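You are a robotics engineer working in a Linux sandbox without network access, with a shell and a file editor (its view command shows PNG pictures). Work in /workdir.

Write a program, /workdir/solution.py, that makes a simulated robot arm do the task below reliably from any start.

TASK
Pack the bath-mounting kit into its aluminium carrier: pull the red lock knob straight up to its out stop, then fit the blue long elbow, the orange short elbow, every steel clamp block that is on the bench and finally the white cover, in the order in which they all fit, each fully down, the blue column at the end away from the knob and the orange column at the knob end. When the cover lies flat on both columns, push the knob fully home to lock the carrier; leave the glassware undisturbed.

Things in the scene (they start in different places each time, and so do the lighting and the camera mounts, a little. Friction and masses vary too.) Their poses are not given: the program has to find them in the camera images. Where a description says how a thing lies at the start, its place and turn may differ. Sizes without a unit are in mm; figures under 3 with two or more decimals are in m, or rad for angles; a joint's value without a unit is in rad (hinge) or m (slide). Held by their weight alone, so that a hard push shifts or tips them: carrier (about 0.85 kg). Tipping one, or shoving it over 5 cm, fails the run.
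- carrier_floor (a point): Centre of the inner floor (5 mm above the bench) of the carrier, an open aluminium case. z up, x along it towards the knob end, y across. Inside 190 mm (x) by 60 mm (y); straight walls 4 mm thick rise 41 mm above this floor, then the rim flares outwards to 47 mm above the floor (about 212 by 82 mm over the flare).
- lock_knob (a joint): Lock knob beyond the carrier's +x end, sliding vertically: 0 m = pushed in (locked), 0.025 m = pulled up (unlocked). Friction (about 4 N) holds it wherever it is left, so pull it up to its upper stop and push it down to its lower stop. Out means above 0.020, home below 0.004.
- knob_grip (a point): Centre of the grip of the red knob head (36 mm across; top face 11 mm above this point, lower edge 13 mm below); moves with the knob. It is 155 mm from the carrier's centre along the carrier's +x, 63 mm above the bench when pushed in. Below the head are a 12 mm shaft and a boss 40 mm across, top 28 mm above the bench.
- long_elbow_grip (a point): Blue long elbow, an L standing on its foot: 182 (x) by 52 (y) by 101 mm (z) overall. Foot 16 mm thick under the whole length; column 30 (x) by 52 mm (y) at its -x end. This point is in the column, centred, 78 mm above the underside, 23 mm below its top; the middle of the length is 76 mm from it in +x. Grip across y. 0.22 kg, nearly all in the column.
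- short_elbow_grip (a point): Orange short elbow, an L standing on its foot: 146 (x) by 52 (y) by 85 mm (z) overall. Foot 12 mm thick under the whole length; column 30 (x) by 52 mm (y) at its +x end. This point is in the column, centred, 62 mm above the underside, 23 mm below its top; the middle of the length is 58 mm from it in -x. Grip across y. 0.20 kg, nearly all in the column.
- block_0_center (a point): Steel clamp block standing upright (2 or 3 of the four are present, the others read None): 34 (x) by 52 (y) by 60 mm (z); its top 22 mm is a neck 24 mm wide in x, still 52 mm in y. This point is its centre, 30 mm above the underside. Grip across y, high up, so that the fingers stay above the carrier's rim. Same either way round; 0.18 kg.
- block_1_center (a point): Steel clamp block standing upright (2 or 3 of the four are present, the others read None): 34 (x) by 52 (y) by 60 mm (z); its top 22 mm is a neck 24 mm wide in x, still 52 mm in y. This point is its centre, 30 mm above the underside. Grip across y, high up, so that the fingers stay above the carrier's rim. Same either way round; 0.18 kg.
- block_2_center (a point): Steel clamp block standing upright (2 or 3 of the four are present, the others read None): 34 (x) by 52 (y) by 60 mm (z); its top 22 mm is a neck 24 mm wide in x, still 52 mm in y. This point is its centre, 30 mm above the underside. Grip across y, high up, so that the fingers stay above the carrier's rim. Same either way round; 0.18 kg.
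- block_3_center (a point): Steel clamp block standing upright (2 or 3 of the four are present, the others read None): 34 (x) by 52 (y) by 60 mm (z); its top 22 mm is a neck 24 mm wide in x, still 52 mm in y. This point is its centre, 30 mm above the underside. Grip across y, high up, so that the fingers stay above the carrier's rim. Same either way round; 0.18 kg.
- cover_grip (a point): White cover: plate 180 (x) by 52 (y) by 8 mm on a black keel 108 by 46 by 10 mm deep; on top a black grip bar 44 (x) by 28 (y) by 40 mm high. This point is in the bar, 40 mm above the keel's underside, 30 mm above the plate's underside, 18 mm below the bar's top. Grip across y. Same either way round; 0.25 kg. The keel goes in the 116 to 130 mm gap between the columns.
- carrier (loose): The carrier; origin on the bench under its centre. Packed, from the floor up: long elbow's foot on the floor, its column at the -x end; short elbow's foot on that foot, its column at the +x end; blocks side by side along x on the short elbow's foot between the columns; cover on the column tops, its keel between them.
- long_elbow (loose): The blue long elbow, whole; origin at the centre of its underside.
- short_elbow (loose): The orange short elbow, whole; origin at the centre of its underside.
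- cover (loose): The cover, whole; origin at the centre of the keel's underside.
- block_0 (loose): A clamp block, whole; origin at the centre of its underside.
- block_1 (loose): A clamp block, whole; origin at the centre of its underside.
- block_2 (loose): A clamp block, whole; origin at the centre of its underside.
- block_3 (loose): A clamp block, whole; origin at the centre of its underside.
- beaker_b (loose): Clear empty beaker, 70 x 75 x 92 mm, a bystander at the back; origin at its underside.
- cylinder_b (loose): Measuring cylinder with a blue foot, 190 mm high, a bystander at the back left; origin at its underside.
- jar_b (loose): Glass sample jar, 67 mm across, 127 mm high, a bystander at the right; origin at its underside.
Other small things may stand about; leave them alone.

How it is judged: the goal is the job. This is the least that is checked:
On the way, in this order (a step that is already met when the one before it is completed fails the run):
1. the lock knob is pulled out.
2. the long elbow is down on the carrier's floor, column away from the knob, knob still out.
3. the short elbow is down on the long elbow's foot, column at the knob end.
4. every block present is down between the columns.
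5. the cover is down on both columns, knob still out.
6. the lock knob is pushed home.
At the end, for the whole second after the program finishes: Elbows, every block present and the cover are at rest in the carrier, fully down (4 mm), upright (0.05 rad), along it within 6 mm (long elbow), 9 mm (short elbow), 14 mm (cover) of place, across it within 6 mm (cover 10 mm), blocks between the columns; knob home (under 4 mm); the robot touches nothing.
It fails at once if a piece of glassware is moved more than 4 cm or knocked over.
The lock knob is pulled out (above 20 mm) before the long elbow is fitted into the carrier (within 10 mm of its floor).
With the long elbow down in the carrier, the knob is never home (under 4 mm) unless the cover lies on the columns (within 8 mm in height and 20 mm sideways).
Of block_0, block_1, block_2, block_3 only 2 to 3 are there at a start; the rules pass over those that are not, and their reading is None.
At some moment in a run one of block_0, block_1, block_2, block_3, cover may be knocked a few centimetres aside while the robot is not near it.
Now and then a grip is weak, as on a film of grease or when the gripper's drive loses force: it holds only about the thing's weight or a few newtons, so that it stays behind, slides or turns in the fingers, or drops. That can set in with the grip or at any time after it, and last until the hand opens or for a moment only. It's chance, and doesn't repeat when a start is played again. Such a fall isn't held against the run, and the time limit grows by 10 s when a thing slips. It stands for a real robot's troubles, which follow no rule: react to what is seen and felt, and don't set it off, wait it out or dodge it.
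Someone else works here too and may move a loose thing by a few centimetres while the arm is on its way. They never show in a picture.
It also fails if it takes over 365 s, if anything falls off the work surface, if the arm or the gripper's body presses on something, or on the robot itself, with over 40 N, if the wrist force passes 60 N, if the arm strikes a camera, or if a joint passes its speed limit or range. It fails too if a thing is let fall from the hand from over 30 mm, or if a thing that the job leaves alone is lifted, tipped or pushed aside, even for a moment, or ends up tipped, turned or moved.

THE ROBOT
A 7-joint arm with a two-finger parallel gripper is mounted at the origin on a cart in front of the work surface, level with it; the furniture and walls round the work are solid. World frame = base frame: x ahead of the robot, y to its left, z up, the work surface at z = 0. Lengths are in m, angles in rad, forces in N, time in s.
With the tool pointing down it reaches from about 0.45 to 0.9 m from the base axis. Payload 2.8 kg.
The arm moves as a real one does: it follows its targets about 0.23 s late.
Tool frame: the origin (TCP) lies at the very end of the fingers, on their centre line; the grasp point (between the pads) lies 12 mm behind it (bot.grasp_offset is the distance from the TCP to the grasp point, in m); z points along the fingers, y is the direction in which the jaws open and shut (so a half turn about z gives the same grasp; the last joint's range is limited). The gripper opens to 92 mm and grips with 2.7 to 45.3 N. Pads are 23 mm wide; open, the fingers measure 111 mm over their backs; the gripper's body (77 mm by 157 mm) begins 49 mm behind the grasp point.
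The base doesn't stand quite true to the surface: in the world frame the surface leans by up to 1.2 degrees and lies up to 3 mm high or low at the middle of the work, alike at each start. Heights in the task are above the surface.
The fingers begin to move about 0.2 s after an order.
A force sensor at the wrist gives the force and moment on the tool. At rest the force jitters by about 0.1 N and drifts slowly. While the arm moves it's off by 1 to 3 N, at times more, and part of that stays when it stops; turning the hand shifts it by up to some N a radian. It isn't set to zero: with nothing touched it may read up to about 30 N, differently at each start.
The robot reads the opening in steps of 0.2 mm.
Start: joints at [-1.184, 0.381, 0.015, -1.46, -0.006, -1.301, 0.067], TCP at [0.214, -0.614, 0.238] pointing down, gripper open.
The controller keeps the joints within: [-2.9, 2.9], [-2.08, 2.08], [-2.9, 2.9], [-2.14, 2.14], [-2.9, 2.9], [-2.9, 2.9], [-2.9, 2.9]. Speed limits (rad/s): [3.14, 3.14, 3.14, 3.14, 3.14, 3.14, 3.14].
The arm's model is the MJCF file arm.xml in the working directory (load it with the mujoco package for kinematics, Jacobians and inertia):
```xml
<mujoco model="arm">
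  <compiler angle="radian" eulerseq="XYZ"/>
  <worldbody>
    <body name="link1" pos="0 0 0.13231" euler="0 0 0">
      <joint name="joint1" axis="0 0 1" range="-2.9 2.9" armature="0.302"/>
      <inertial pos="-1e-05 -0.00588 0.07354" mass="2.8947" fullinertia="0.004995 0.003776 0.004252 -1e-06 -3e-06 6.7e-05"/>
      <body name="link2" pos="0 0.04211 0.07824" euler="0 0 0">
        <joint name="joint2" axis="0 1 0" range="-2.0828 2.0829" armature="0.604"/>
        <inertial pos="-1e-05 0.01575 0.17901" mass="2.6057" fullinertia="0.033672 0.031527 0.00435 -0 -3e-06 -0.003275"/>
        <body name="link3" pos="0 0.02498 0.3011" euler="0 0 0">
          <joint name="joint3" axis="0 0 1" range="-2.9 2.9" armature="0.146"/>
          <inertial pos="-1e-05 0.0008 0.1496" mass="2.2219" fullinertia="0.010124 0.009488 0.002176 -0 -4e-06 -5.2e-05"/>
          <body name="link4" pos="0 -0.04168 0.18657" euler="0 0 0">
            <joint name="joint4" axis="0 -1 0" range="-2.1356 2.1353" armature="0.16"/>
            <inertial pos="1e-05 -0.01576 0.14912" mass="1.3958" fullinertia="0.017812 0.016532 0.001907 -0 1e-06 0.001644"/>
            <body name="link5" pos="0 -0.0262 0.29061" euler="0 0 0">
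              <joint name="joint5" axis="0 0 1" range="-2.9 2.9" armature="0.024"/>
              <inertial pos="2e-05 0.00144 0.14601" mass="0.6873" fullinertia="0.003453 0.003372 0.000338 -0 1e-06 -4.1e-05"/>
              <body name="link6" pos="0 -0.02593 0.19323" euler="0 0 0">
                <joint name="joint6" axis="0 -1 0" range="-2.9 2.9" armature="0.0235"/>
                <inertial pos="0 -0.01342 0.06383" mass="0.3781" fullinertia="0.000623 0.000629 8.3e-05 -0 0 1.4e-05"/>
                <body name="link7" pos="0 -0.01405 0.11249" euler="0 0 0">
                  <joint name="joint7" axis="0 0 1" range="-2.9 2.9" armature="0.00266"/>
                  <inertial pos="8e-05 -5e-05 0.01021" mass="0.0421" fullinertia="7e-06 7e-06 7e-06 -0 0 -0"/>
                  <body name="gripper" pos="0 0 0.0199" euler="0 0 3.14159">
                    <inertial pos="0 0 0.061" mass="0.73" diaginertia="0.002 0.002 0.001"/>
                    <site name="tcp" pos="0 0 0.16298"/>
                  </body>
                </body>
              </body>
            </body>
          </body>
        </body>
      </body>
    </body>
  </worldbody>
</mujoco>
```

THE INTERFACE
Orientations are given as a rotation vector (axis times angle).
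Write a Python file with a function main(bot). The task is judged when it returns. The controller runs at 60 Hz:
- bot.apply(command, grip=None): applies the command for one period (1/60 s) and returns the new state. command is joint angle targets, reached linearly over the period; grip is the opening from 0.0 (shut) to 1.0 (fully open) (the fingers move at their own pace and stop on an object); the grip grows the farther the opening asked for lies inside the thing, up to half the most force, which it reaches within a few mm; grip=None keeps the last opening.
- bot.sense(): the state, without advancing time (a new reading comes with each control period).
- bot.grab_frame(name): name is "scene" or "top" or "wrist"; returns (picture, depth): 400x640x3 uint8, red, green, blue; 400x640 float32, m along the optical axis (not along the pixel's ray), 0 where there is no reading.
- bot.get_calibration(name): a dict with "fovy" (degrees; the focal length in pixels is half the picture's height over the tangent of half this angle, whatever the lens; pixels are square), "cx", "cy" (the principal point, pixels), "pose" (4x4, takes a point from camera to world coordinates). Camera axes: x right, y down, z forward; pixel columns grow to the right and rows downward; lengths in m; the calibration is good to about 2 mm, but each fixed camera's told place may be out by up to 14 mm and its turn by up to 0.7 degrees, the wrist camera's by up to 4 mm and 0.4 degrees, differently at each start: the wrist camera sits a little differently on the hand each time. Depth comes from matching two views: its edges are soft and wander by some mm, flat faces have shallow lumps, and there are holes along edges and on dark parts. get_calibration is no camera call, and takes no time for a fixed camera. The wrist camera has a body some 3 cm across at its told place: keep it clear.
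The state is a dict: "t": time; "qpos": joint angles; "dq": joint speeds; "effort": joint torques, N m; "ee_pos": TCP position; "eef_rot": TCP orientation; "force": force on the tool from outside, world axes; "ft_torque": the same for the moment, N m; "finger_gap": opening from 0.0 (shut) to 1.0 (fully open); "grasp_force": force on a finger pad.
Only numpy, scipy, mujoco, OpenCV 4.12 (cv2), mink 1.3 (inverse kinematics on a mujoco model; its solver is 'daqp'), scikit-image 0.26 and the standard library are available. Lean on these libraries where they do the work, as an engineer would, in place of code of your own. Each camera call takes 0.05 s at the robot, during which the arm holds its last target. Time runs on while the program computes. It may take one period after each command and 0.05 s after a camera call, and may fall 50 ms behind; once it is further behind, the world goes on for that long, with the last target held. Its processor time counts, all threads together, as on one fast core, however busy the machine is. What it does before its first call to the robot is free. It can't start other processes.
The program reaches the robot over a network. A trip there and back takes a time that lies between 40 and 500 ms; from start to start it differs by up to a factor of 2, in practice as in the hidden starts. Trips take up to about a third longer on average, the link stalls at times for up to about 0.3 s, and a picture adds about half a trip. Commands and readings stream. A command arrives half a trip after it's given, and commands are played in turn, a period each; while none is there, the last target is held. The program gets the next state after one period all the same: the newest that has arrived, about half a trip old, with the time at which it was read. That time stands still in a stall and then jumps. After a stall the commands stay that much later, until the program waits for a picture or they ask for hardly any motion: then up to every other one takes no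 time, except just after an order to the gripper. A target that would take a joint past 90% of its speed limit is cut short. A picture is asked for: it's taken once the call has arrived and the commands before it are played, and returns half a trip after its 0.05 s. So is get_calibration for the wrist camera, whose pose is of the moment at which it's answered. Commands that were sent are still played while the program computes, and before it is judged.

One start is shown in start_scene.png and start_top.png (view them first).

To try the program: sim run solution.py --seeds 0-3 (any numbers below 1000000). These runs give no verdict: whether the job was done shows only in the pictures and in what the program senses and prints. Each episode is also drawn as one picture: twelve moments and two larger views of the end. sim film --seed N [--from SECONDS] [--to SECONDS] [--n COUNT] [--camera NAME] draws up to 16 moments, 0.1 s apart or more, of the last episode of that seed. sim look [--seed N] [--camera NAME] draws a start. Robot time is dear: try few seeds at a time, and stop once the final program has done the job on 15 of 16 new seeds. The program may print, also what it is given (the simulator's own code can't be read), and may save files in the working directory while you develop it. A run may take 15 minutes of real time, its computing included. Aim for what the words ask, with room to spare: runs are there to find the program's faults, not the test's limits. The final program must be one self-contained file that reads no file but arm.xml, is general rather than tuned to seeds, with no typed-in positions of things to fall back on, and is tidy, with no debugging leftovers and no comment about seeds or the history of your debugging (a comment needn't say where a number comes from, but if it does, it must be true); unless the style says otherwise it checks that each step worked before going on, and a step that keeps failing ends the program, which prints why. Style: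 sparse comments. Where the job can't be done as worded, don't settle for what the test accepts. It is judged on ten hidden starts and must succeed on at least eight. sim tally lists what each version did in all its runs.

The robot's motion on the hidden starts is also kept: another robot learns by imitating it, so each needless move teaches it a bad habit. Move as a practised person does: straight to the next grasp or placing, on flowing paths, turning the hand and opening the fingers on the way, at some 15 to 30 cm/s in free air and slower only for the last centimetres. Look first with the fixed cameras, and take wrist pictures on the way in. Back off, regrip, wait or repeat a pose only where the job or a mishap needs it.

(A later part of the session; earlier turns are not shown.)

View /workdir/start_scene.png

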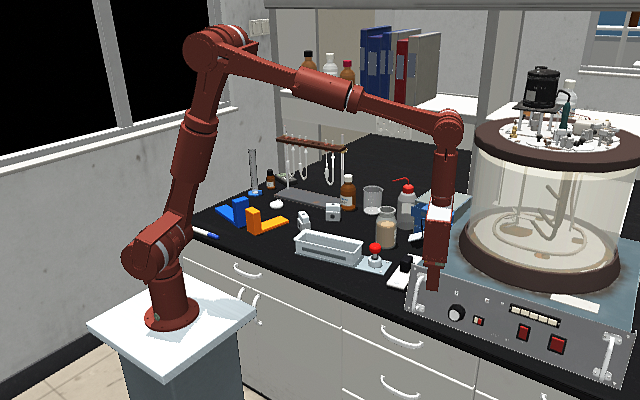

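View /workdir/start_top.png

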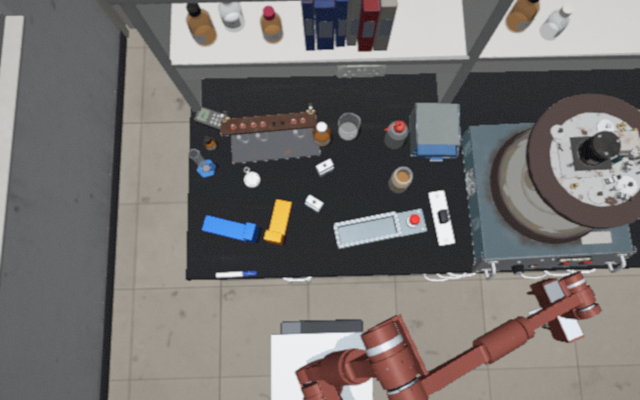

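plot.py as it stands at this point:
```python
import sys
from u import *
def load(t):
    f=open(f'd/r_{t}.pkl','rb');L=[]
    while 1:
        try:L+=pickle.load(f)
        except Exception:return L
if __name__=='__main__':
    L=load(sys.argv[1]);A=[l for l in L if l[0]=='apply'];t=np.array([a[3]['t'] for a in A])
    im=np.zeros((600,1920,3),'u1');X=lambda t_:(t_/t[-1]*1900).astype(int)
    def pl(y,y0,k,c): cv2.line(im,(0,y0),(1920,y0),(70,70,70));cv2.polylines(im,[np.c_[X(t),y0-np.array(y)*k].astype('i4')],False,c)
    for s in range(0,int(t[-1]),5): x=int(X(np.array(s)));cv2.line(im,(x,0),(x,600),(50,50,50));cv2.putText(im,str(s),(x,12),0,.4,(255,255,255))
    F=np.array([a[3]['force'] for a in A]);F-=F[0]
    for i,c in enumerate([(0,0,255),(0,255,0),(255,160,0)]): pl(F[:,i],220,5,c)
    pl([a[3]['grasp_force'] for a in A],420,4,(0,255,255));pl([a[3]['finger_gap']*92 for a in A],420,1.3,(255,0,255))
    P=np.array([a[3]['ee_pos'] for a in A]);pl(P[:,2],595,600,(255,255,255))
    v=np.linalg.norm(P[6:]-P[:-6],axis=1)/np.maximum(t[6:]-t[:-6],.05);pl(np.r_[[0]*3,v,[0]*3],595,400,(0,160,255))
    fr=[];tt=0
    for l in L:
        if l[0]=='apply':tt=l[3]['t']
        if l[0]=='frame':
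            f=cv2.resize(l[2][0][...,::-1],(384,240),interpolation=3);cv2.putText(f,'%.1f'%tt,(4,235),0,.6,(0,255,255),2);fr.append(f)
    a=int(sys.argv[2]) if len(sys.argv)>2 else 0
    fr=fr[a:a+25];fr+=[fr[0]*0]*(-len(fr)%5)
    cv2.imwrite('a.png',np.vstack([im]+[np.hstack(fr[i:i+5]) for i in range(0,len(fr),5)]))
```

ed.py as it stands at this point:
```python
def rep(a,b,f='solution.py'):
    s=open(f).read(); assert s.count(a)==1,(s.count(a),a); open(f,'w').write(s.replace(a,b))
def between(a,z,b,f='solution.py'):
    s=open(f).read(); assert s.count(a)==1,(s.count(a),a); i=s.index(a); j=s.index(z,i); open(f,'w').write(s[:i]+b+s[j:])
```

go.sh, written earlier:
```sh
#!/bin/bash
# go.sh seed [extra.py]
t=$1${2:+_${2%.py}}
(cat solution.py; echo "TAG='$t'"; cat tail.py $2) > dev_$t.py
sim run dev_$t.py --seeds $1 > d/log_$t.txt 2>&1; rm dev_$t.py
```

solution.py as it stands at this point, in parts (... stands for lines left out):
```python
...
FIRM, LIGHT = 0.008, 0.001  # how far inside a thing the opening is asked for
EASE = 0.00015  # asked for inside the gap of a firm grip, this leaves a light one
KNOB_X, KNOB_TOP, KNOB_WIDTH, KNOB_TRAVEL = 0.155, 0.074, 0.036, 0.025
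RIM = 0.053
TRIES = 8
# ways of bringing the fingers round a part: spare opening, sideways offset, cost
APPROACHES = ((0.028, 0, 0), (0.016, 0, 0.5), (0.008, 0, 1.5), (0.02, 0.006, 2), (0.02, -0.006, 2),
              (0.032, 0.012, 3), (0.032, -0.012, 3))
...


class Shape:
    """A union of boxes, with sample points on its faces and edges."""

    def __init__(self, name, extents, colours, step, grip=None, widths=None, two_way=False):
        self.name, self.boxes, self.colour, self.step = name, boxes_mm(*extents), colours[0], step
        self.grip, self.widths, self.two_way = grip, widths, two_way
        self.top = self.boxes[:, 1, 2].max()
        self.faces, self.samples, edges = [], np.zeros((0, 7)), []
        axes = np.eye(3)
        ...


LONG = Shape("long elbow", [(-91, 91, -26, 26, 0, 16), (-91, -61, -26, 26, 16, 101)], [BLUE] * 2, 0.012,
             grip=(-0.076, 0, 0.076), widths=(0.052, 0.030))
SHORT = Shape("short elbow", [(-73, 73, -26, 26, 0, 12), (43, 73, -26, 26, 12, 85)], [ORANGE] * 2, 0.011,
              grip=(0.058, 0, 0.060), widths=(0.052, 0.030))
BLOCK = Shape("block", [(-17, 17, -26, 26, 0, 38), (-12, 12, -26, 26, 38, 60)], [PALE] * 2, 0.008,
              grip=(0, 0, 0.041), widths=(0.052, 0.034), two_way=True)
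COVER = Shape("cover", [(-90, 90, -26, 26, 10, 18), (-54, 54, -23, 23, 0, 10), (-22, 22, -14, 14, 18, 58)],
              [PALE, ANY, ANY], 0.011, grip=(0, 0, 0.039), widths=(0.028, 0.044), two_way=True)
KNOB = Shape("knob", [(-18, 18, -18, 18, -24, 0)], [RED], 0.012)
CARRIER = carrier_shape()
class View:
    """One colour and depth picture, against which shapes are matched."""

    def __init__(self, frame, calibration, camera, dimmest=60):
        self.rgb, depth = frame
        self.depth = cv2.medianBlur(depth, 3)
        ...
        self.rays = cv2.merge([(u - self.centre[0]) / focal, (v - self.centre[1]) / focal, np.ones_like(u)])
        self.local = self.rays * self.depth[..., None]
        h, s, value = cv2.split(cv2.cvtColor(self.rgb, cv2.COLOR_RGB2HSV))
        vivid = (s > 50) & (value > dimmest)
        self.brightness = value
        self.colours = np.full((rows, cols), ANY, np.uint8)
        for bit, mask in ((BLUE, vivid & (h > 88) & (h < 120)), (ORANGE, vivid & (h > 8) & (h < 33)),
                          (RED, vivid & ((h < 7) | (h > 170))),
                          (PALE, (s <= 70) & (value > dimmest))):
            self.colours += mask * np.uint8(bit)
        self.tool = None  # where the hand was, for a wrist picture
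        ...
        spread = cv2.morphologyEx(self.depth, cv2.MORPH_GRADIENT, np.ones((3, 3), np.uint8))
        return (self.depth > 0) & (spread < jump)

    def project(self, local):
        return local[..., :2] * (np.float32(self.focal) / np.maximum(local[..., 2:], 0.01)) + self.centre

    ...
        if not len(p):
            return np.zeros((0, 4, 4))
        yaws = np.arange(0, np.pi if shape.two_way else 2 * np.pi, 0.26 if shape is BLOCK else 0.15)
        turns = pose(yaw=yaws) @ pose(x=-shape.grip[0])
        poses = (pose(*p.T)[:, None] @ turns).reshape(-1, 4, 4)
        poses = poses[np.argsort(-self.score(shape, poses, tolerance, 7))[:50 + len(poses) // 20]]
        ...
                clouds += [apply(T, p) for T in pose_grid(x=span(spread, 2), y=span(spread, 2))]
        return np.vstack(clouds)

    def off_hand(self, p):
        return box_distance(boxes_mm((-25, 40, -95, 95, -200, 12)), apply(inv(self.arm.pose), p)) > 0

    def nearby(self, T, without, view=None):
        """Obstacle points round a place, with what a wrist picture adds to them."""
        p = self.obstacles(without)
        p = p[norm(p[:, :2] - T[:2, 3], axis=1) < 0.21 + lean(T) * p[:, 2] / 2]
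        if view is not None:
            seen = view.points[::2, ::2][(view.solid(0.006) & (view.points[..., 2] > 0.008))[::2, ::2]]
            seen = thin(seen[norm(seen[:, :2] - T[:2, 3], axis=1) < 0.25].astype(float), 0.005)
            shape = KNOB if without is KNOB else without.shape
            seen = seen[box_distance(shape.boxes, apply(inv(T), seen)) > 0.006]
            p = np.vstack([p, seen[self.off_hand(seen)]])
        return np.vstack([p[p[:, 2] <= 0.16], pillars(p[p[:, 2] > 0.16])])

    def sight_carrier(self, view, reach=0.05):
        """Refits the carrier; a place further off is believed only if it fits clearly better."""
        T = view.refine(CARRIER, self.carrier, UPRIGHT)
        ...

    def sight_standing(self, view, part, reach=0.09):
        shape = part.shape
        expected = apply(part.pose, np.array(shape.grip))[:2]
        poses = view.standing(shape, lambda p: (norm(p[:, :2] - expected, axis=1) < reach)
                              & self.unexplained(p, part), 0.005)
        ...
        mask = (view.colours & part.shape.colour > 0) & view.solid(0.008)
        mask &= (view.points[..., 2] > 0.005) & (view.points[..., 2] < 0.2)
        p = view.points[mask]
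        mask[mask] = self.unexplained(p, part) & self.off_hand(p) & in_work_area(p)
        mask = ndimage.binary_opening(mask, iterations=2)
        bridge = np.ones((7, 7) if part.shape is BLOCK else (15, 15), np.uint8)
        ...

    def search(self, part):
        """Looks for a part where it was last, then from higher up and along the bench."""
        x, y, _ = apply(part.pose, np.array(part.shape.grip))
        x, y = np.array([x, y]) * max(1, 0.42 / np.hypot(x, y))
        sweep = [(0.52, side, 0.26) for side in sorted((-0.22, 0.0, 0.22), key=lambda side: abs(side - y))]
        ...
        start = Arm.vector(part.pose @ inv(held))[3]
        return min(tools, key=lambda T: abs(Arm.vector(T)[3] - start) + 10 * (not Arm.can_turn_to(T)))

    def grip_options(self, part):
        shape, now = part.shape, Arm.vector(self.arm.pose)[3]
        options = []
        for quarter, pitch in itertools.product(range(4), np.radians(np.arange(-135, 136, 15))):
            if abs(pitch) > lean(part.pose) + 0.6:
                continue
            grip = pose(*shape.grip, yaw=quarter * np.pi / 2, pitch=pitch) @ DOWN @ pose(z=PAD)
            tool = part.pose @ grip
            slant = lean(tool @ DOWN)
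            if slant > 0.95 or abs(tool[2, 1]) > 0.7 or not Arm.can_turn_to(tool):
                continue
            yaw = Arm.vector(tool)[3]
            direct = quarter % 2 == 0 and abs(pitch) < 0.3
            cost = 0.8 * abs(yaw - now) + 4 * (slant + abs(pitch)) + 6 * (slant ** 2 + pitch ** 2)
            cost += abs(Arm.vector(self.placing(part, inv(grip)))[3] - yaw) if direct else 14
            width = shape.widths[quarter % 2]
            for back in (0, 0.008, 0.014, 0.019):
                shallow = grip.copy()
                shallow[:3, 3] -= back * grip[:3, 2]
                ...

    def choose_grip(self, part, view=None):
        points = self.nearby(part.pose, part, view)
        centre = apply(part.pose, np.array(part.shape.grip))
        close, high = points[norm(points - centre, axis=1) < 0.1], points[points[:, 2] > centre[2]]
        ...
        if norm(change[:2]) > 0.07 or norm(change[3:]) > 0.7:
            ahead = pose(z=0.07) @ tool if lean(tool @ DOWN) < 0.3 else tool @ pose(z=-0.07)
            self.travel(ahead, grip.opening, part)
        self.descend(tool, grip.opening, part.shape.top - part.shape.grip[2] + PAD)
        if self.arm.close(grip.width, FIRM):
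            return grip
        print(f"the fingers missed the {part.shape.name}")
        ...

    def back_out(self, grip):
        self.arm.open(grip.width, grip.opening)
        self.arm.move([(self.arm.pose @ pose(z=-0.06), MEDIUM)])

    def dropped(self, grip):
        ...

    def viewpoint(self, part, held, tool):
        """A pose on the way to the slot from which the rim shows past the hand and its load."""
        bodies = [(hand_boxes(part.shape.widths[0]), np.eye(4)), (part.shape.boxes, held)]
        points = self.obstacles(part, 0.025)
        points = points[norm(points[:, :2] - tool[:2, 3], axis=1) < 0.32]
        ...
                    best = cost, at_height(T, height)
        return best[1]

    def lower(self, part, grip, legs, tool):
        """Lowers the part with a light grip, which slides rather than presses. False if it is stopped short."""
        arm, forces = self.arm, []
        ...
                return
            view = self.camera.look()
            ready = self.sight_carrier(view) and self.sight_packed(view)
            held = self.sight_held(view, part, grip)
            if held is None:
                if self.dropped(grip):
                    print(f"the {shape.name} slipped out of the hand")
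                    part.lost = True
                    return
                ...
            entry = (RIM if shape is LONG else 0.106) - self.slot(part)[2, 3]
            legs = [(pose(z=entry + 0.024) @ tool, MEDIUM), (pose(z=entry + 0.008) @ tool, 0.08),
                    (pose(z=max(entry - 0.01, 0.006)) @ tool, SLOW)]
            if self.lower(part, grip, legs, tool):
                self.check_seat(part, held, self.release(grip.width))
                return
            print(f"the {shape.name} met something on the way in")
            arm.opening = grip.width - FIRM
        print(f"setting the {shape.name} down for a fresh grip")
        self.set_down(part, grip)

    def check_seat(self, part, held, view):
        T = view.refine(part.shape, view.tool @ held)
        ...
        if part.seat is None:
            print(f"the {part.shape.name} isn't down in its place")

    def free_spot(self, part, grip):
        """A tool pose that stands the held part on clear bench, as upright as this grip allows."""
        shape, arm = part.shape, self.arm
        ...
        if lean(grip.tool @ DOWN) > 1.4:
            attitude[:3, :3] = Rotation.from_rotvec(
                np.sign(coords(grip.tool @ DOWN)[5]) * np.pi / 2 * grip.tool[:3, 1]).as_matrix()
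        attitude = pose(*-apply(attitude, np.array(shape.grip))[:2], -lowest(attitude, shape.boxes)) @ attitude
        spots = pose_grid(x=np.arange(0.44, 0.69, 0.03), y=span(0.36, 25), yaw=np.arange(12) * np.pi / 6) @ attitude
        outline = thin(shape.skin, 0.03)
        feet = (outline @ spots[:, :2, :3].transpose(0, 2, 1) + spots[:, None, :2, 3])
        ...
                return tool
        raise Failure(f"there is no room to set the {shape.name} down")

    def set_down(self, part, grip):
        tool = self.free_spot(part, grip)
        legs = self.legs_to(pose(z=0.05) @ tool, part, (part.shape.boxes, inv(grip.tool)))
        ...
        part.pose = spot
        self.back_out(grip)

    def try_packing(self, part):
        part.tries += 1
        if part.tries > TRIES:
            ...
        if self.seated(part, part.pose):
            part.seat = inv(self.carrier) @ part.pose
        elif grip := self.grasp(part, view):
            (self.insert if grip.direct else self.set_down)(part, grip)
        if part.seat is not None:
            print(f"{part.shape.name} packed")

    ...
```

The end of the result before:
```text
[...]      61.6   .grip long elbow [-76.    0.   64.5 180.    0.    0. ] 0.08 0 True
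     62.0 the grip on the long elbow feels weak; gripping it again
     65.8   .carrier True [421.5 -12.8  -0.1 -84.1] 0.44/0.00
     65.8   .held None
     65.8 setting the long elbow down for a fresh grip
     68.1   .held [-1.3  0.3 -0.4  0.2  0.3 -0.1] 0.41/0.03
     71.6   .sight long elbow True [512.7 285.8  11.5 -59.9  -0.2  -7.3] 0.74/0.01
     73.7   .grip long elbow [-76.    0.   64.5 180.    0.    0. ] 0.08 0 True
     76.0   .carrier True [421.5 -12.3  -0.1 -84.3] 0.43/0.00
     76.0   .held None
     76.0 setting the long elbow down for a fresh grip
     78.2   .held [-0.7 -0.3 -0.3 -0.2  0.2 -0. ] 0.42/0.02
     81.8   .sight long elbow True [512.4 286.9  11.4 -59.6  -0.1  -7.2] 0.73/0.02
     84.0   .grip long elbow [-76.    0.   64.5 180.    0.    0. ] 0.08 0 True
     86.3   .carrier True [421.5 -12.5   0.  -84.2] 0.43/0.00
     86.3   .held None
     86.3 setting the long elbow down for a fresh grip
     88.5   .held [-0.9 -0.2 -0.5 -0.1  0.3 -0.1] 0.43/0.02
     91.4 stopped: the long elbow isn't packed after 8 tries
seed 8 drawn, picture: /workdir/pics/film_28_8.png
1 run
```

```bash
cd /workdir; cat > fr.py <<'E'
from plot import *
ims=[]
for a in sys.argv[1:]:
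    tag,ts=a.split('@');L=load(tag);F=[];t=0
    for l in L:
        if l[0]=='apply':t=l[3]['t']
        if l[0]=='frame':F.append((t,l[2][0]))
    for x in ts.split(','):
        t,f=min(F,key=lambda f:abs(f[0]-float(x)));f=f[...,::-1].copy();cv2.putText(f,'%s %.1f'%(tag,t),(4,390),0,.7,(0,255,255),2);ims.append(f)
ims+=[ims[0]*0]*(-len(ims)%3)
cv2.imwrite('a.png',np.vstack([np.hstack(ims[i:i+3]) for i in range(0,len(ims),3)]))
E
python fr.py 8_drop@14.2,20.5,23,26.6,33 5_drop@15.6,22.8,53.1,53.9
```

View /workdir/a.png

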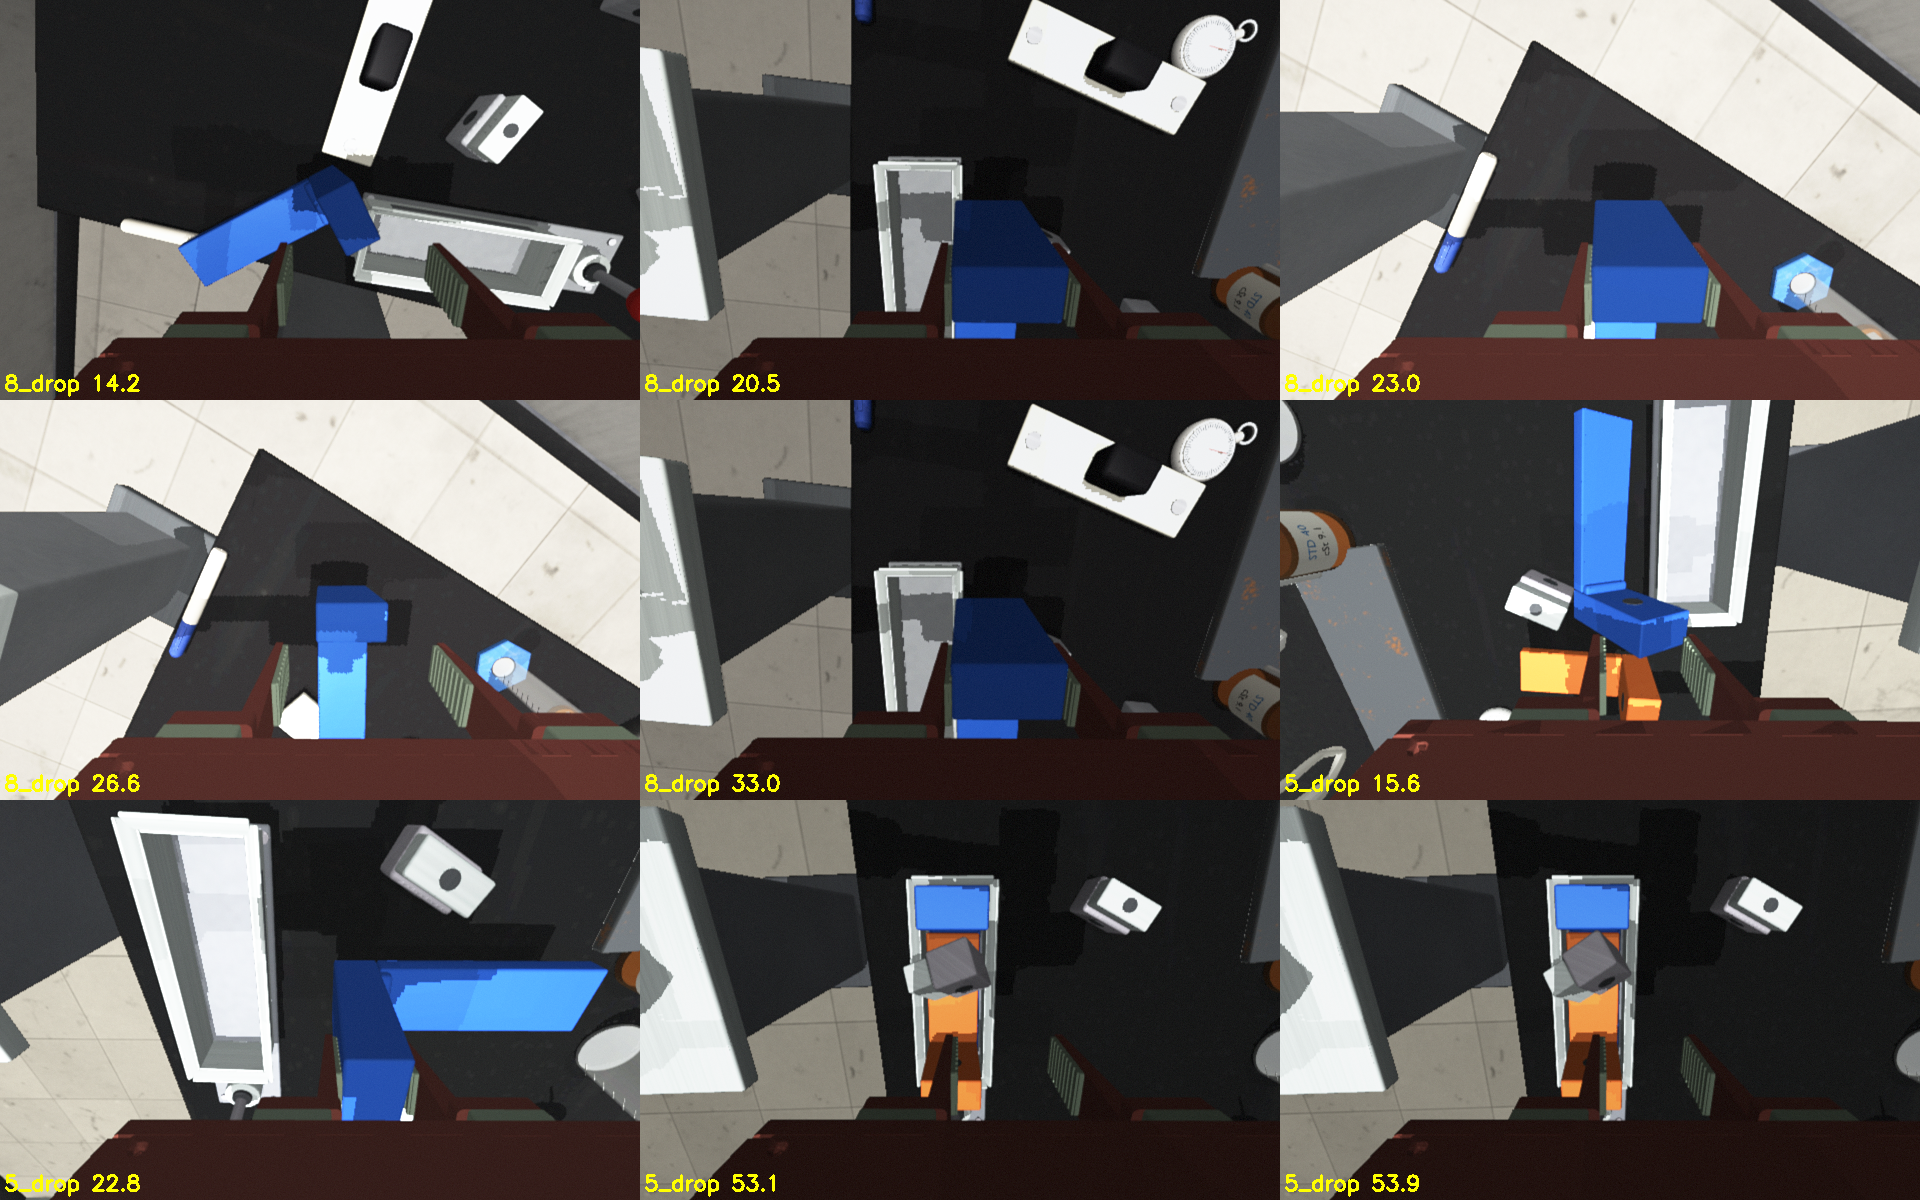

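```bash
cd /workdir; python - <<'E'
from ed import *
rep("vivid = (s > 50) & (value > dimmest)","vivid = (s > 50) & (s.astype(int) * value > 14 * 255)")
rep("dimmest=60","dimmest=35")
rep("(PALE, (s <= 70) & (value > dimmest))","(PALE, (s <= 80) & (value > dimmest))")
between("    def grip_options","            yaw = Arm.vector(tool)[3]\n            direct",'''    def grip_options(self, part):
        shape, now = part.shape, Arm.vector(self.arm.pose)[3]
        options = []
        for hold, flip, pitch in itertools.product(shape.holds, (0, np.pi), np.radians(np.arange(-165, 181, 15))):
            frame, width = hold
            if abs(frame[2, 1] * part.pose[2, 2]) > 0.9 or (not frame[2, 1] and abs(pitch) > lean(part.pose) + 0.6):
                continue
            grip = frame @ pose(yaw=flip, pitch=pitch) @ DOWN
            grip[:3, 3] += PAD * grip[:3, 2]
            tool = part.pose @ grip
            slant = lean(tool @ DOWN)
            if slant > 0.95 or abs(tool[2, 1]) > 0.7 or not Arm.can_turn_to(tool):
                continue
''')
rep('''            direct = quarter % 2 == 0 and abs(pitch) < 0.3
            cost = 0.8 * abs(yaw - now) + 4 * (slant + abs(pitch)) + 6 * (slant ** 2 + pitch ** 2)
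''','''            skew = lean(grip @ DOWN)
            skew = skew if skew < MOST_SLANT else 2.0
            direct = hold is shape.holds[0] and skew < 0.3
            cost = 0.8 * abs(yaw - now) + 4 * (slant + skew) + 6 * (slant ** 2 + skew ** 2)
''')
rep("            width = shape.widths[quarter % 2]\n","")
rep("hand_boxes(part.shape.widths[0])","hand_boxes(part.shape.holds[0][1])")
rep("RIM = 0.053\n","RIM = 0.053\nMOST_SLANT = 1.1  # of the hand, when it stands a fallen part up\n")
rep('''step, grip=None, widths=None, two_way=False):''','''step, holds=(), two_way=False):''')
rep('''        self.grip, self.widths, self.two_way = grip, widths, two_way
''','''        turns = {"x": pose(yaw=np.pi / 2), "y": pose(), "z": pose(roll=np.pi / 2)}
        self.holds = [(pose(x / 1000, 0, z / 1000) @ turns[axis].round(), width / 1000) for x, z, axis, width in holds]
        self.grip = self.holds[0][0][:3, 3] if holds else None
        self.two_way = two_way
''')
rep('"""A union of boxes, with sample points on its faces and edges."""','''"""A union of boxes, with sample points on its faces and edges.

    Holds are (x, z, axis of the jaws, width) in mm; the part is packed by the first.
    """''')
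rep("grip=(-0.076, 0, 0.076), widths=(0.052, 0.030)",'holds=[(-76, 76, "y", 52), (-76, 76, "x", 30), (-76, 45, "y", 52), (-76, 45, "x", 30)]')
rep("grip=(0.058, 0, 0.060), widths=(0.052, 0.030)",'holds=[(58, 60, "y", 52), (58, 60, "x", 30), (58, 35, "y", 52), (58, 35, "x", 30)]')
rep("grip=(0, 0, 0.041), widths=(0.052, 0.034)",'holds=[(0, 41, "y", 52), (0, 30, "x", 34), (0, 26, "y", 52), (0, 30, "z", 60)]')
rep("grip=(0, 0, 0.039), widths=(0.028, 0.044), two_way=True)",'two_way=True, holds=[(0, 39, "y", 28), (0, 39, "x", 44), (0, 14, "y", 52)])')
s=open('solution.py').read().replace("np.array(shape.grip)","shape.grip").replace("np.array(part.shape.grip)","part.shape.grip");open('solution.py','w').write(s)
rep("        self.descend(tool, grip.opening, part.shape.top - part.shape.grip[2] + PAD)\n","        self.descend(tool, grip.opening, part.shape.top - part.shape.grip[2] + PAD if grip.direct else 0.05)\n")
between("    def nearby(self","    def sight_carrier",'''    def others_in(self, view, shape, T):
        """What a wrist picture shows above the bench, other than the hand and the shape at T."""
        p = view.points[::2, ::2][(view.solid(0.006) & (view.points[..., 2] > 0.008))[::2, ::2]]
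        p = thin(p.astype(float), 0.005)
        return p[(box_distance(shape.boxes, apply(inv(T), p)) > 0.006) & self.off_hand(p)]

    def nearby(self, T, without, view=None):
        """Obstacle points round a place, with what a wrist picture adds to them."""
        p = self.obstacles(without)
        if view is not None:
            p = np.vstack([p, self.others_in(view, KNOB if without is KNOB else without.shape, T)])
        p = p[norm(p[:, :2] - T[:2, 3], axis=1) < 0.21 + lean(T) * p[:, 2] / 2]
        return np.vstack([p[p[:, 2] <= 0.16], pillars(p[p[:, 2] > 0.16])])

''')
between("    def free_spot","        spots = pose_grid",'''    def free_spot(self, part, grip, seen):
        """A tool pose that puts the held part on clear bench, upright if this grip allows it."""
        shape, arm = part.shape, self.arm
        points = tops(np.vstack([self.obstacles(part), seen]), 0.01)
        tree, points = cKDTree(points[:, :2]), pillars(points)
        attitude = np.eye(4)
        if lean(grip.tool @ DOWN) > MOST_SLANT:
            sides = [*pose(roll=span(np.pi / 2, 2)), *pose(pitch=span(np.pi / 2, 2))]
            attitude = min(sides, key=lambda T: lean(T @ grip.tool @ DOWN))
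        attitude = pose(*-apply(attitude, shape.grip)[:2], -lowest(attitude, shape.boxes)) @ attitude
''')
between("    def set_down","    def try_packing",'''    def set_down(self, part, grip, seen):
        """Puts the part on the bench, clear of the points last seen, so that it can be gripped afresh."""
        arm, shape = self.arm, part.shape
        for _ in range(4):
            tool = self.free_spot(part, grip, seen)
            spot = tool @ inv(grip.tool)
            if not self.carry(part, grip, self.legs_to(pose(z=0.075) @ tool, part, (shape.boxes, inv(grip.tool)))):
                return
            view = self.camera.look()
            held = self.sight_held(view, part, grip)
            if held is None:
                break
            grip.tool, part.pose = inv(held), view.tool @ held
            seen = np.vstack([seen, self.others_in(view, shape, part.pose)])
            tool = spot @ grip.tool
            if (clearance(spot, shape.boxes, pillars(seen)) > 0.008
                    and lowest(tool, hand_boxes(grip.opening)) > 0.003 and arm.can_follow(tool)):
                break
        else:
            raise Failure(f"there is no room to set the {shape.name} down")
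        self.lower([(pose(z=0.03) @ tool, MEDIUM), (pose(z=0.015) @ tool, SLOW)], tool)
        part.pose = spot
        self.back_out(grip)

''')
rep("def lower(self, part, grip, legs, tool)","def lower(self, legs, tool)")
rep("self.lower(part, grip, legs, tool)","self.lower(legs, tool)")
rep("        self.set_down(part, grip)\n","        self.set_down(part, grip, seen)\n")
rep('''            held = self.sight_held(view, part, grip)
            if held is None:
                if self''','''            held = self.sight_held(view, part, grip)
            seen = self.others_in(view, shape, part.pose if held is None else view.tool @ held)
            if held is None:
                if self''')
rep("            (self.insert if grip.direct else self.set_down)(part, grip)\n",'''            if grip.direct:
                self.insert(part, grip)
            else:
                self.set_down(part, grip, self.others_in(view, part.shape, part.pose))
''')
between("    def off_hand","    def others_in","")
rep("    def project(self",'''    def off_hand(self, p):
        return box_distance(boxes_mm((-25, 40, -95, 95, -200, 12)), apply(inv(self.tool), p)) > 0

    def others(self, shape, T):
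        """What a wrist picture shows above the bench, other than the hand and the shape at T."""
        p = self.points[::2, ::2][(self.solid(0.006) & (self.points[..., 2] > 0.008))[::2, ::2]]
        p = thin(p.astype(float), 0.005)
        return p[(box_distance(shape.boxes, apply(inv(T), p)) > 0.006) & self.off_hand(p)]

    def project(self''')
between("    def others_in","    def nearby","")
s=open('solution.py').read().replace("self.others_in(view, ","view.others(").replace("& self.off_hand(p) &","& view.off_hand(p) &");open('solution.py','w').write(s)
rep("        self.arm.move([(self.arm.pose @ pose(z=-0.06), MEDIUM)])","        if lean(self.arm.pose @ DOWN) > 0.3:\n            self.arm.move([(self.arm.pose @ pose(z=-0.06), MEDIUM)])")
E
for s in 5 8 10 1; do ./go.sh $s drop.py & done; wait; cat d/log_{5,8,10,1}_drop.txt | grep -v '\.packed\|\.knob\|\.grip\|\.carrier True'
```

```text
seed 5: ran (75.34 s, 3.62 s of it while the program computed)
  peaks (forces smoothed over 0.04 s; joint_speed as a share of its limit): {'wrist_N': 9.64, 'joint_speed': 0.59}; upsets: ['cover knocked at 57.9 s']
  printed:
      6.5 knob out
      9.9   .sight long elbow True [536.9 333.   -0.1 -93.8   0.    0. ] 0.98/0.01
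     12.0 INJECT long elbow
     13.9 the long elbow slipped out of the hand
     14.9   .sight long elbow True [498.1 221.6  91.2  -8.1  -0.  -90. ] 0.78/0.07
     20.3   .sight long elbow True [571.5 212.4 181.4 172.5   0.2 179.8] 0.36/0.01
     23.6   .sight long elbow True [496.8 223.   91.   -8.    0.1 -89.9] 0.44/0.07
     29.2 GRIP long elbow [-79.5   0.   76.  180.    0.  -90. ] 0.08 0 False
     31.1   .held [ 0.7 -1.6 -1.2  0.3 -1.1 -0.2] 0.25/0.03
     35.1   .sight long elbow True [ 591.3  301.3  182.  -179.8    0.1  179.9] 0.36/0.01
     38.6   .sight long elbow True [515.8 301.5  90.8  -0.2   0.  -89.8] 0.44/0.07
     42.4 GRIP long elbow [-69.5   0.   79.8  -0.    0.   60. ] 0.08 0 False
     45.0   .held [ 0.8 -1.  -1.7 -0.3 -0.5 -0.1] 0.58/0.05
     46.6   .held [ 0.1 -0.  -0.2  0.1 -0.1 -0. ] 0.60/0.02
     50.0   .held [-0.3 -0.1  0.  -0.1  0.   0.2] 0.60/0.02
     55.5   .sight long elbow True [679.9 -75.7   0.3 -90.    0.    0. ] 1.00/0.00
     57.5 GRIP long elbow [-76.    0.   64.5  -0.    0.    0. ] 0.072 0.006 True
     60.0   .held [1.4 1.8 0.5 1.1 0.2 0.1] 0.74/0.03
     62.9   .seat long elbow [-0.9  0.5  5.5  0.4  0.   0. ] 0.84/0.01
     62.9 long elbow packed
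     65.0   .sight short elbow True [ 545.3  142.9   -0.1 -160.7    0.     0. ] 0.99/0.01
     67.4 INJECT short elbow
     69.9   .held None
     69.9 the short elbow slipped out of the hand
     70.8   .sight short elbow True [ 556.6  -92.    73.5 -121.6    0.1   90.2] 0.87/0.08
     73.2   .sight short elbow True [ 557.3  -91.9   73.7 -122.3   -0.5   89.9] 0.63/0.12
     73.2 stopped: the hand can't get at the short elbow
seed 5 drawn, picture: /workdir/pics/film_30_5.png
1 run
seed 8: stopped at 33.79 s: the force at the wrist passed 60 N (33.79 s, 1.67 s of it while the program computed)
  peaks (forces smoothed over 0.04 s; joint_speed as a share of its limit): {'wrist_N': 62.68, 'joint_speed': 0.61}; upsets: ['long_elbow was moved 16 mm at 8.6 s', 'cover knocked at 16.1 s']
  printed:
      6.7 knob out
      9.0   .sight long elbow True [446.9 241.   -0.7  62.2   0.    0. ] 0.73/0.03
     11.2 INJECT long elbow
     13.2 the long elbow slipped out of the hand
     13.9   .sight long elbow True [398.9 188.4  25.5  93.  -89.7 -10.2] 0.92/0.02
     16.7   .sight long elbow False [398.9 188.4  25.5  93.  -89.7 -10.2] 0.95/0.01
     16.7 the long elbow isn't where it was
     19.3   .sight long elbow True [399.2 188.6  25.4 111.2 -89.5   7.6] 0.91/0.04
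     22.0   .sight long elbow False [399.2 188.6  25.4 111.2 -89.5   7.6] 0.98/0.00
     22.0 the long elbow isn't where it was
     24.6   .sight long elbow True [397.  197.9  25.6 110.6 -89.6   7.3] 0.83/0.13
     27.2   .sight long elbow False [397.  197.9  25.6 110.6 -89.6   7.3] 0.79/0.17
     27.2 the long elbow isn't where it was
     29.8   .sight long elbow True [399.  189.2  25.4 103.1 -89.6  -0.5] 0.96/0.01
     32.2   .sight long elbow True [399.  188.6  25.7  98.8 -89.7  -4.8] 0.98/0.00
seed 8 drawn, picture: /workdir/pics/film_33_8.png
1 run
seed 10: stopped at 130.13 s: the program stopped with an error, or used up its computing time (130.13 s, 4.84 s of it while the program computed)
  peaks (forces smoothed over 0.04 s; joint_speed as a share of its limit): {'wrist_N': 9.19, 'joint_speed': 0.63}; upsets: ['block_3 knocked at 16.7 s']
  printed:
      7.6 knob out
     10.6   .sight long elbow True [544.  317.6  -0.2 -99.    0.    0. ] 0.99/0.00
     12.8 INJECT long elbow
     15.3   .held None
     15.3 the long elbow slipped out of the hand
     16.6   .sight long elbow True [508.6 148.5  90.  -92.2 -17.3 -72.7] 0.83/0.06
     18.5   .sight long elbow True [518.1 165.1  93.8 -98.8 -21.7 -90. ] 0.84/0.07
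     22.0 GRIP long elbow [-69.5   0.   48.7  -0.    0.   60. ] 0.08 0 False
     26.5   .held [ 0.3 -0.4 -0.6 -0.7  0.2  0. ] 0.56/0.03
     31.4   .sight long elbow True [559.8 346.9  -0.2  90.1   0.    0. ] 1.00/0.00
     36.9   .held [-0.6 -0.2  0.  -0.1 -0.2 -0. ] 0.89/0.01
     39.7   .seat long elbow [-0.9  0.4  5.4  0.1  0.4  0. ] 0.89/0.01
     39.7 long elbow packed
     42.9   .sight short elbow True [ 496.4 -361.6    0.6   30.2    0.     0. ] 0.76/0.02
     45.2 GRIP short elbow [ 57.4   0.   62.4  -0.    0.  -15. ] 0.08 0 True
     45.2 INJECT short elbow
     47.1 the short elbow slipped out of the hand
     48.2   .sight short elbow True [ 454.6 -204.6   26.1 -147.4  -89.6 -140.5] 0.92/0.06
     50.5   .sight short elbow True [ 454.8 -204.1   26.  -106.6  -89.8  -99.7] 0.96/0.03
     53.2 GRIP short elbow [ 58.   11.5  35.  -90.    0.   90. ] 0.058 0 False
     54.6   .held [ 0.1 -0.4 -1.3  0.1  0.5  0.1] 0.73/0.03
     58.3   .sight short elbow True [ 502.1 -239.8   26.5 -121.6  -89.8 -121.7] 0.99/0.01
     61.4 GRIP short elbow [ 58.   10.   54.2 -90.   -0.   60. ] 0.062 -0.012 False
     64.0   .held [-2.3 -0.   0.1 -0.3 -0.2  2. ] 0.94/0.02
     69.5   .sight short elbow True [ 479.1 -211.4    0.2  -30.1    0.     0. ] 0.79/0.03
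     74.0   .held [-0.1  0.6  0.8 -0.5 -0.2  0.2] 0.43/0.02
     77.4   .seat short elbow [17.3  0.6 21.   0.7 -0.1  0.1] 0.41/0.01
     77.4 short elbow packed
     79.4   .sight block True [638.7  76.1  -0.4  62.3   0.    0. ] 0.89/0.00
     81.5 INJECT block
     83.2   .held None
     83.2 setting the block down for a fresh grip
     83.9 the block slipped out of the hand
     84.5   .sight block True [ 502.9   54.1   55.3 -119.7   59.7    5.5] 0.92/0.04
     88.1 GRIP block [ 0.  -2.5 27.5 90.   0.  45. ] 0.062 0 False
     90.8   .held [ 1.1  0.2  0.1  2.1 -0.3 -2.1] 0.94/0.01
     96.0   .sight block True [ 501.4 -210.5    0.2   89.1    0.     0. ] 0.88/0.02
    100.5   .held [ 0.1 -1.2  0.5  0.6 -0.2 -0.7] 0.85/0.04
    103.7   .seat block [-26.1  -0.5  33.5 179.9   0.2  -0.3] 0.88/0.03
    103.7 block packed
    105.9   .sight block True [711.4 -93.1  -0.3  70.7   0.    0. ] 0.88/0.00
    108.2 INJECT block
    110.0   .held None
    110.0 the block slipped out of the hand
    110.9   .sight block True [654.6   3.8  16.8  72.   -0.1  89.8] 0.91/0.09
    113.4   .sight block True [654.7   3.7  16.7  71.8  -0.2  90. ] 1.00/0.00
    115.9 GRIP block [ 11.5  -0.   26.  180.    0.   90. ] 0.08 0 False
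    118.8   .held [-0.1 -0.7  0.1  0.4 -0.2 -0.4] 0.91/0.02
    122.3   .sight block True [629.3  -4.5  17.1  59.9  -0.1  89.8] 0.95/0.05
    124.7 GRIP block [ 11.5  -0.   41.  180.    0.   90. ] 0.08 0 False
    126.0   .held [ 0.  -0.2 -0.6  0.2  0.3  0. ] 0.92/0.07
    Traceback (most recent call last):
      File "/workdir/dev_10_drop.py", line 1398, in main
        _R.grab_frame('wrist')
        ~~~~~~~~~~~~~^^^^^^^^^
      File "/workdir/dev_10_drop.py", line 1375, in grab_frame
        def grab_frame(s,n): r=s.b.grab_frame(n);s.put('frame',n,r,flush=True);return r
                                                 ~~~~~^^^^^^^^^^^^^^^^^^^^^^^^
      File "/workdir/dev_10_drop.py", line 1372, in put
        if flush or len(s.buf)>10: _pk.dump(s.buf,s.f);s.f.flush();s.buf=[]
                                   ~~~~~~~~^^^^^^^^^^^
    OSError: [Errno 27] File too large
    Traceback (most recent call last):
      File "/workdir/dev_10_drop.py", line 1395, in main
        try: _main(_R)
             ~~~~~^^^^
      File "/workdir/dev_10_drop.py", line 1358, in main
        Job(bot).run()
        ~~~~~~~~~~~~^^
      File "/workdir/dev_10_drop.py", line 1347, in run
        self.try_packing(part)
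        ~~~~~~~~~~~~~~~~^^^^^^
      File "/workdir/dev_10_drop.py", line 1320, in try_packing
        view = self.find(part)
      File "/workdir/dev_10_drop.py", line 1114, in find
        view = self.camera.look()
      File "/workdir/dev_10_drop.py", line 476, in look
        frame = self.arm.bot.grab_frame("wrist")
      File "/workdir/dev_10_drop.py", line 1375, in grab_frame
        def grab_frame(s,n): r=s.b.grab_frame(n);s.put('frame',n,r,flush=True);return r
                                                 ~~~~~^^^^^^^^^^^^^^^^^^^^^^^^
      File "/workdir/dev_10_drop.py", line 1372, in put
        if flush or len(s.buf)>10: _pk.dump(s.buf,s.f);s.f.flush();s.buf=[]
                                   ~~~~~~~~^^^^^^^^^^^
    OSError: [Errno 27] File too large
seed 10 drawn, picture: /workdir/pics/film_32_10.png
1 run
seed 1: ran (89.51 s, 9.52 s of it while the program computed)
  peaks (forces smoothed over 0.04 s; joint_speed as a share of its limit): {'wrist_N': 14.97, 'joint_speed': 0.45}
  printed:
      7.2 knob out
      9.9   .sight long elbow True [473.  185.7  -0.3 -19.7   0.    0. ] 1.00/0.00
     12.1 INJECT long elbow
     12.4 the grip on the long elbow feels weak; gripping it again
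     16.1   .held [ 0.2  0.5 -0.   0.2  0.1 -0.1] 0.90/0.00
     19.0   .seat long elbow [-0.7  0.2  5.1 -0.2 -0.4 -0.1] 0.90/0.00
     19.0 long elbow packed
     21.3   .sight short elbow True [ 573.9 -253.9   -0.1   73.3    0.     0. ] 0.98/0.02
     23.4 INJECT short elbow
     25.4 the short elbow slipped out of the hand
     26.3   .sight short elbow True [ 551.8 -213.    52.7  144.1  -56.4   51.8] 0.96/0.04
     29.5 GRIP short elbow [ 58.   -7.5  35.  -90.    0.   90. ] 0.058 0 False
     32.2   .held [0.3 0.8 0.2 0.1 0.7 0. ] 0.92/0.01
     36.1   .sight short elbow True [ 613.8 -109.6   25.7  163.   -89.9  102.9] 0.97/0.01
     39.6 GRIP short elbow [ 58.   11.5  60.  -90.    0.   90. ] 0.058 0 False
     41.4   .held [ 0.1 -0.1  0.7  0.2  0.6  0.2] 0.83/0.01
     45.3   .sight short elbow True [ 613.3 -139.8   26.1  109.7  -89.7   49.6] 0.97/0.01
     48.5 GRIP short elbow [ 58.   11.5  60.  -90.    0.   90. ] 0.058 0 False
     50.2   .held [ 0.   0.1 -0.2  0.3  0.3  0.3] 0.82/0.02
     54.1   .sight short elbow True [ 613.5 -139.8   26.1  118.5  -89.6   58.4] 0.94/0.04
     57.3 GRIP short elbow [ 58.   11.5  60.  -90.    0.   90. ] 0.058 0 False
     59.0   .held [ 0.1  0.  -0.   0.2  0.4  0.3] 0.82/0.02
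     63.1   .sight short elbow True [ 613.6 -139.7   26.   107.9  -89.8   47.8] 0.95/0.03
     66.3 GRIP short elbow [ 58.   11.5  60.  -90.    0.   90. ] 0.058 0 False
     68.0   .held [-0.  -0.  -0.   0.3  0.3  0.4] 0.82/0.02
     71.9   .sight short elbow True [ 613.5 -139.8   26.1  108.6  -89.8   48.5] 0.95/0.03
     75.2 GRIP short elbow [ 58.   11.5  60.  -90.    0.   90. ] 0.058 0 False
     76.9   .held [-0.   0.2 -0.   0.3  0.5  0.3] 0.82/0.02
     80.9   .sight short elbow True [ 613.6 -139.6   26.    74.3  -89.9   14.2] 0.96/0.01
     84.2 GRIP short elbow [ 58.   11.5  60.  -90.    0.   90. ] 0.058 0 False
     85.5   .held [-0.1  0.1 -0.   0.3  0.4  0.4] 0.56/0.01
     87.8 stopped: the short elbow isn't packed after 8 tries
seed 1 drawn, picture: /workdir/pics/film_31_1.png
1 run
```

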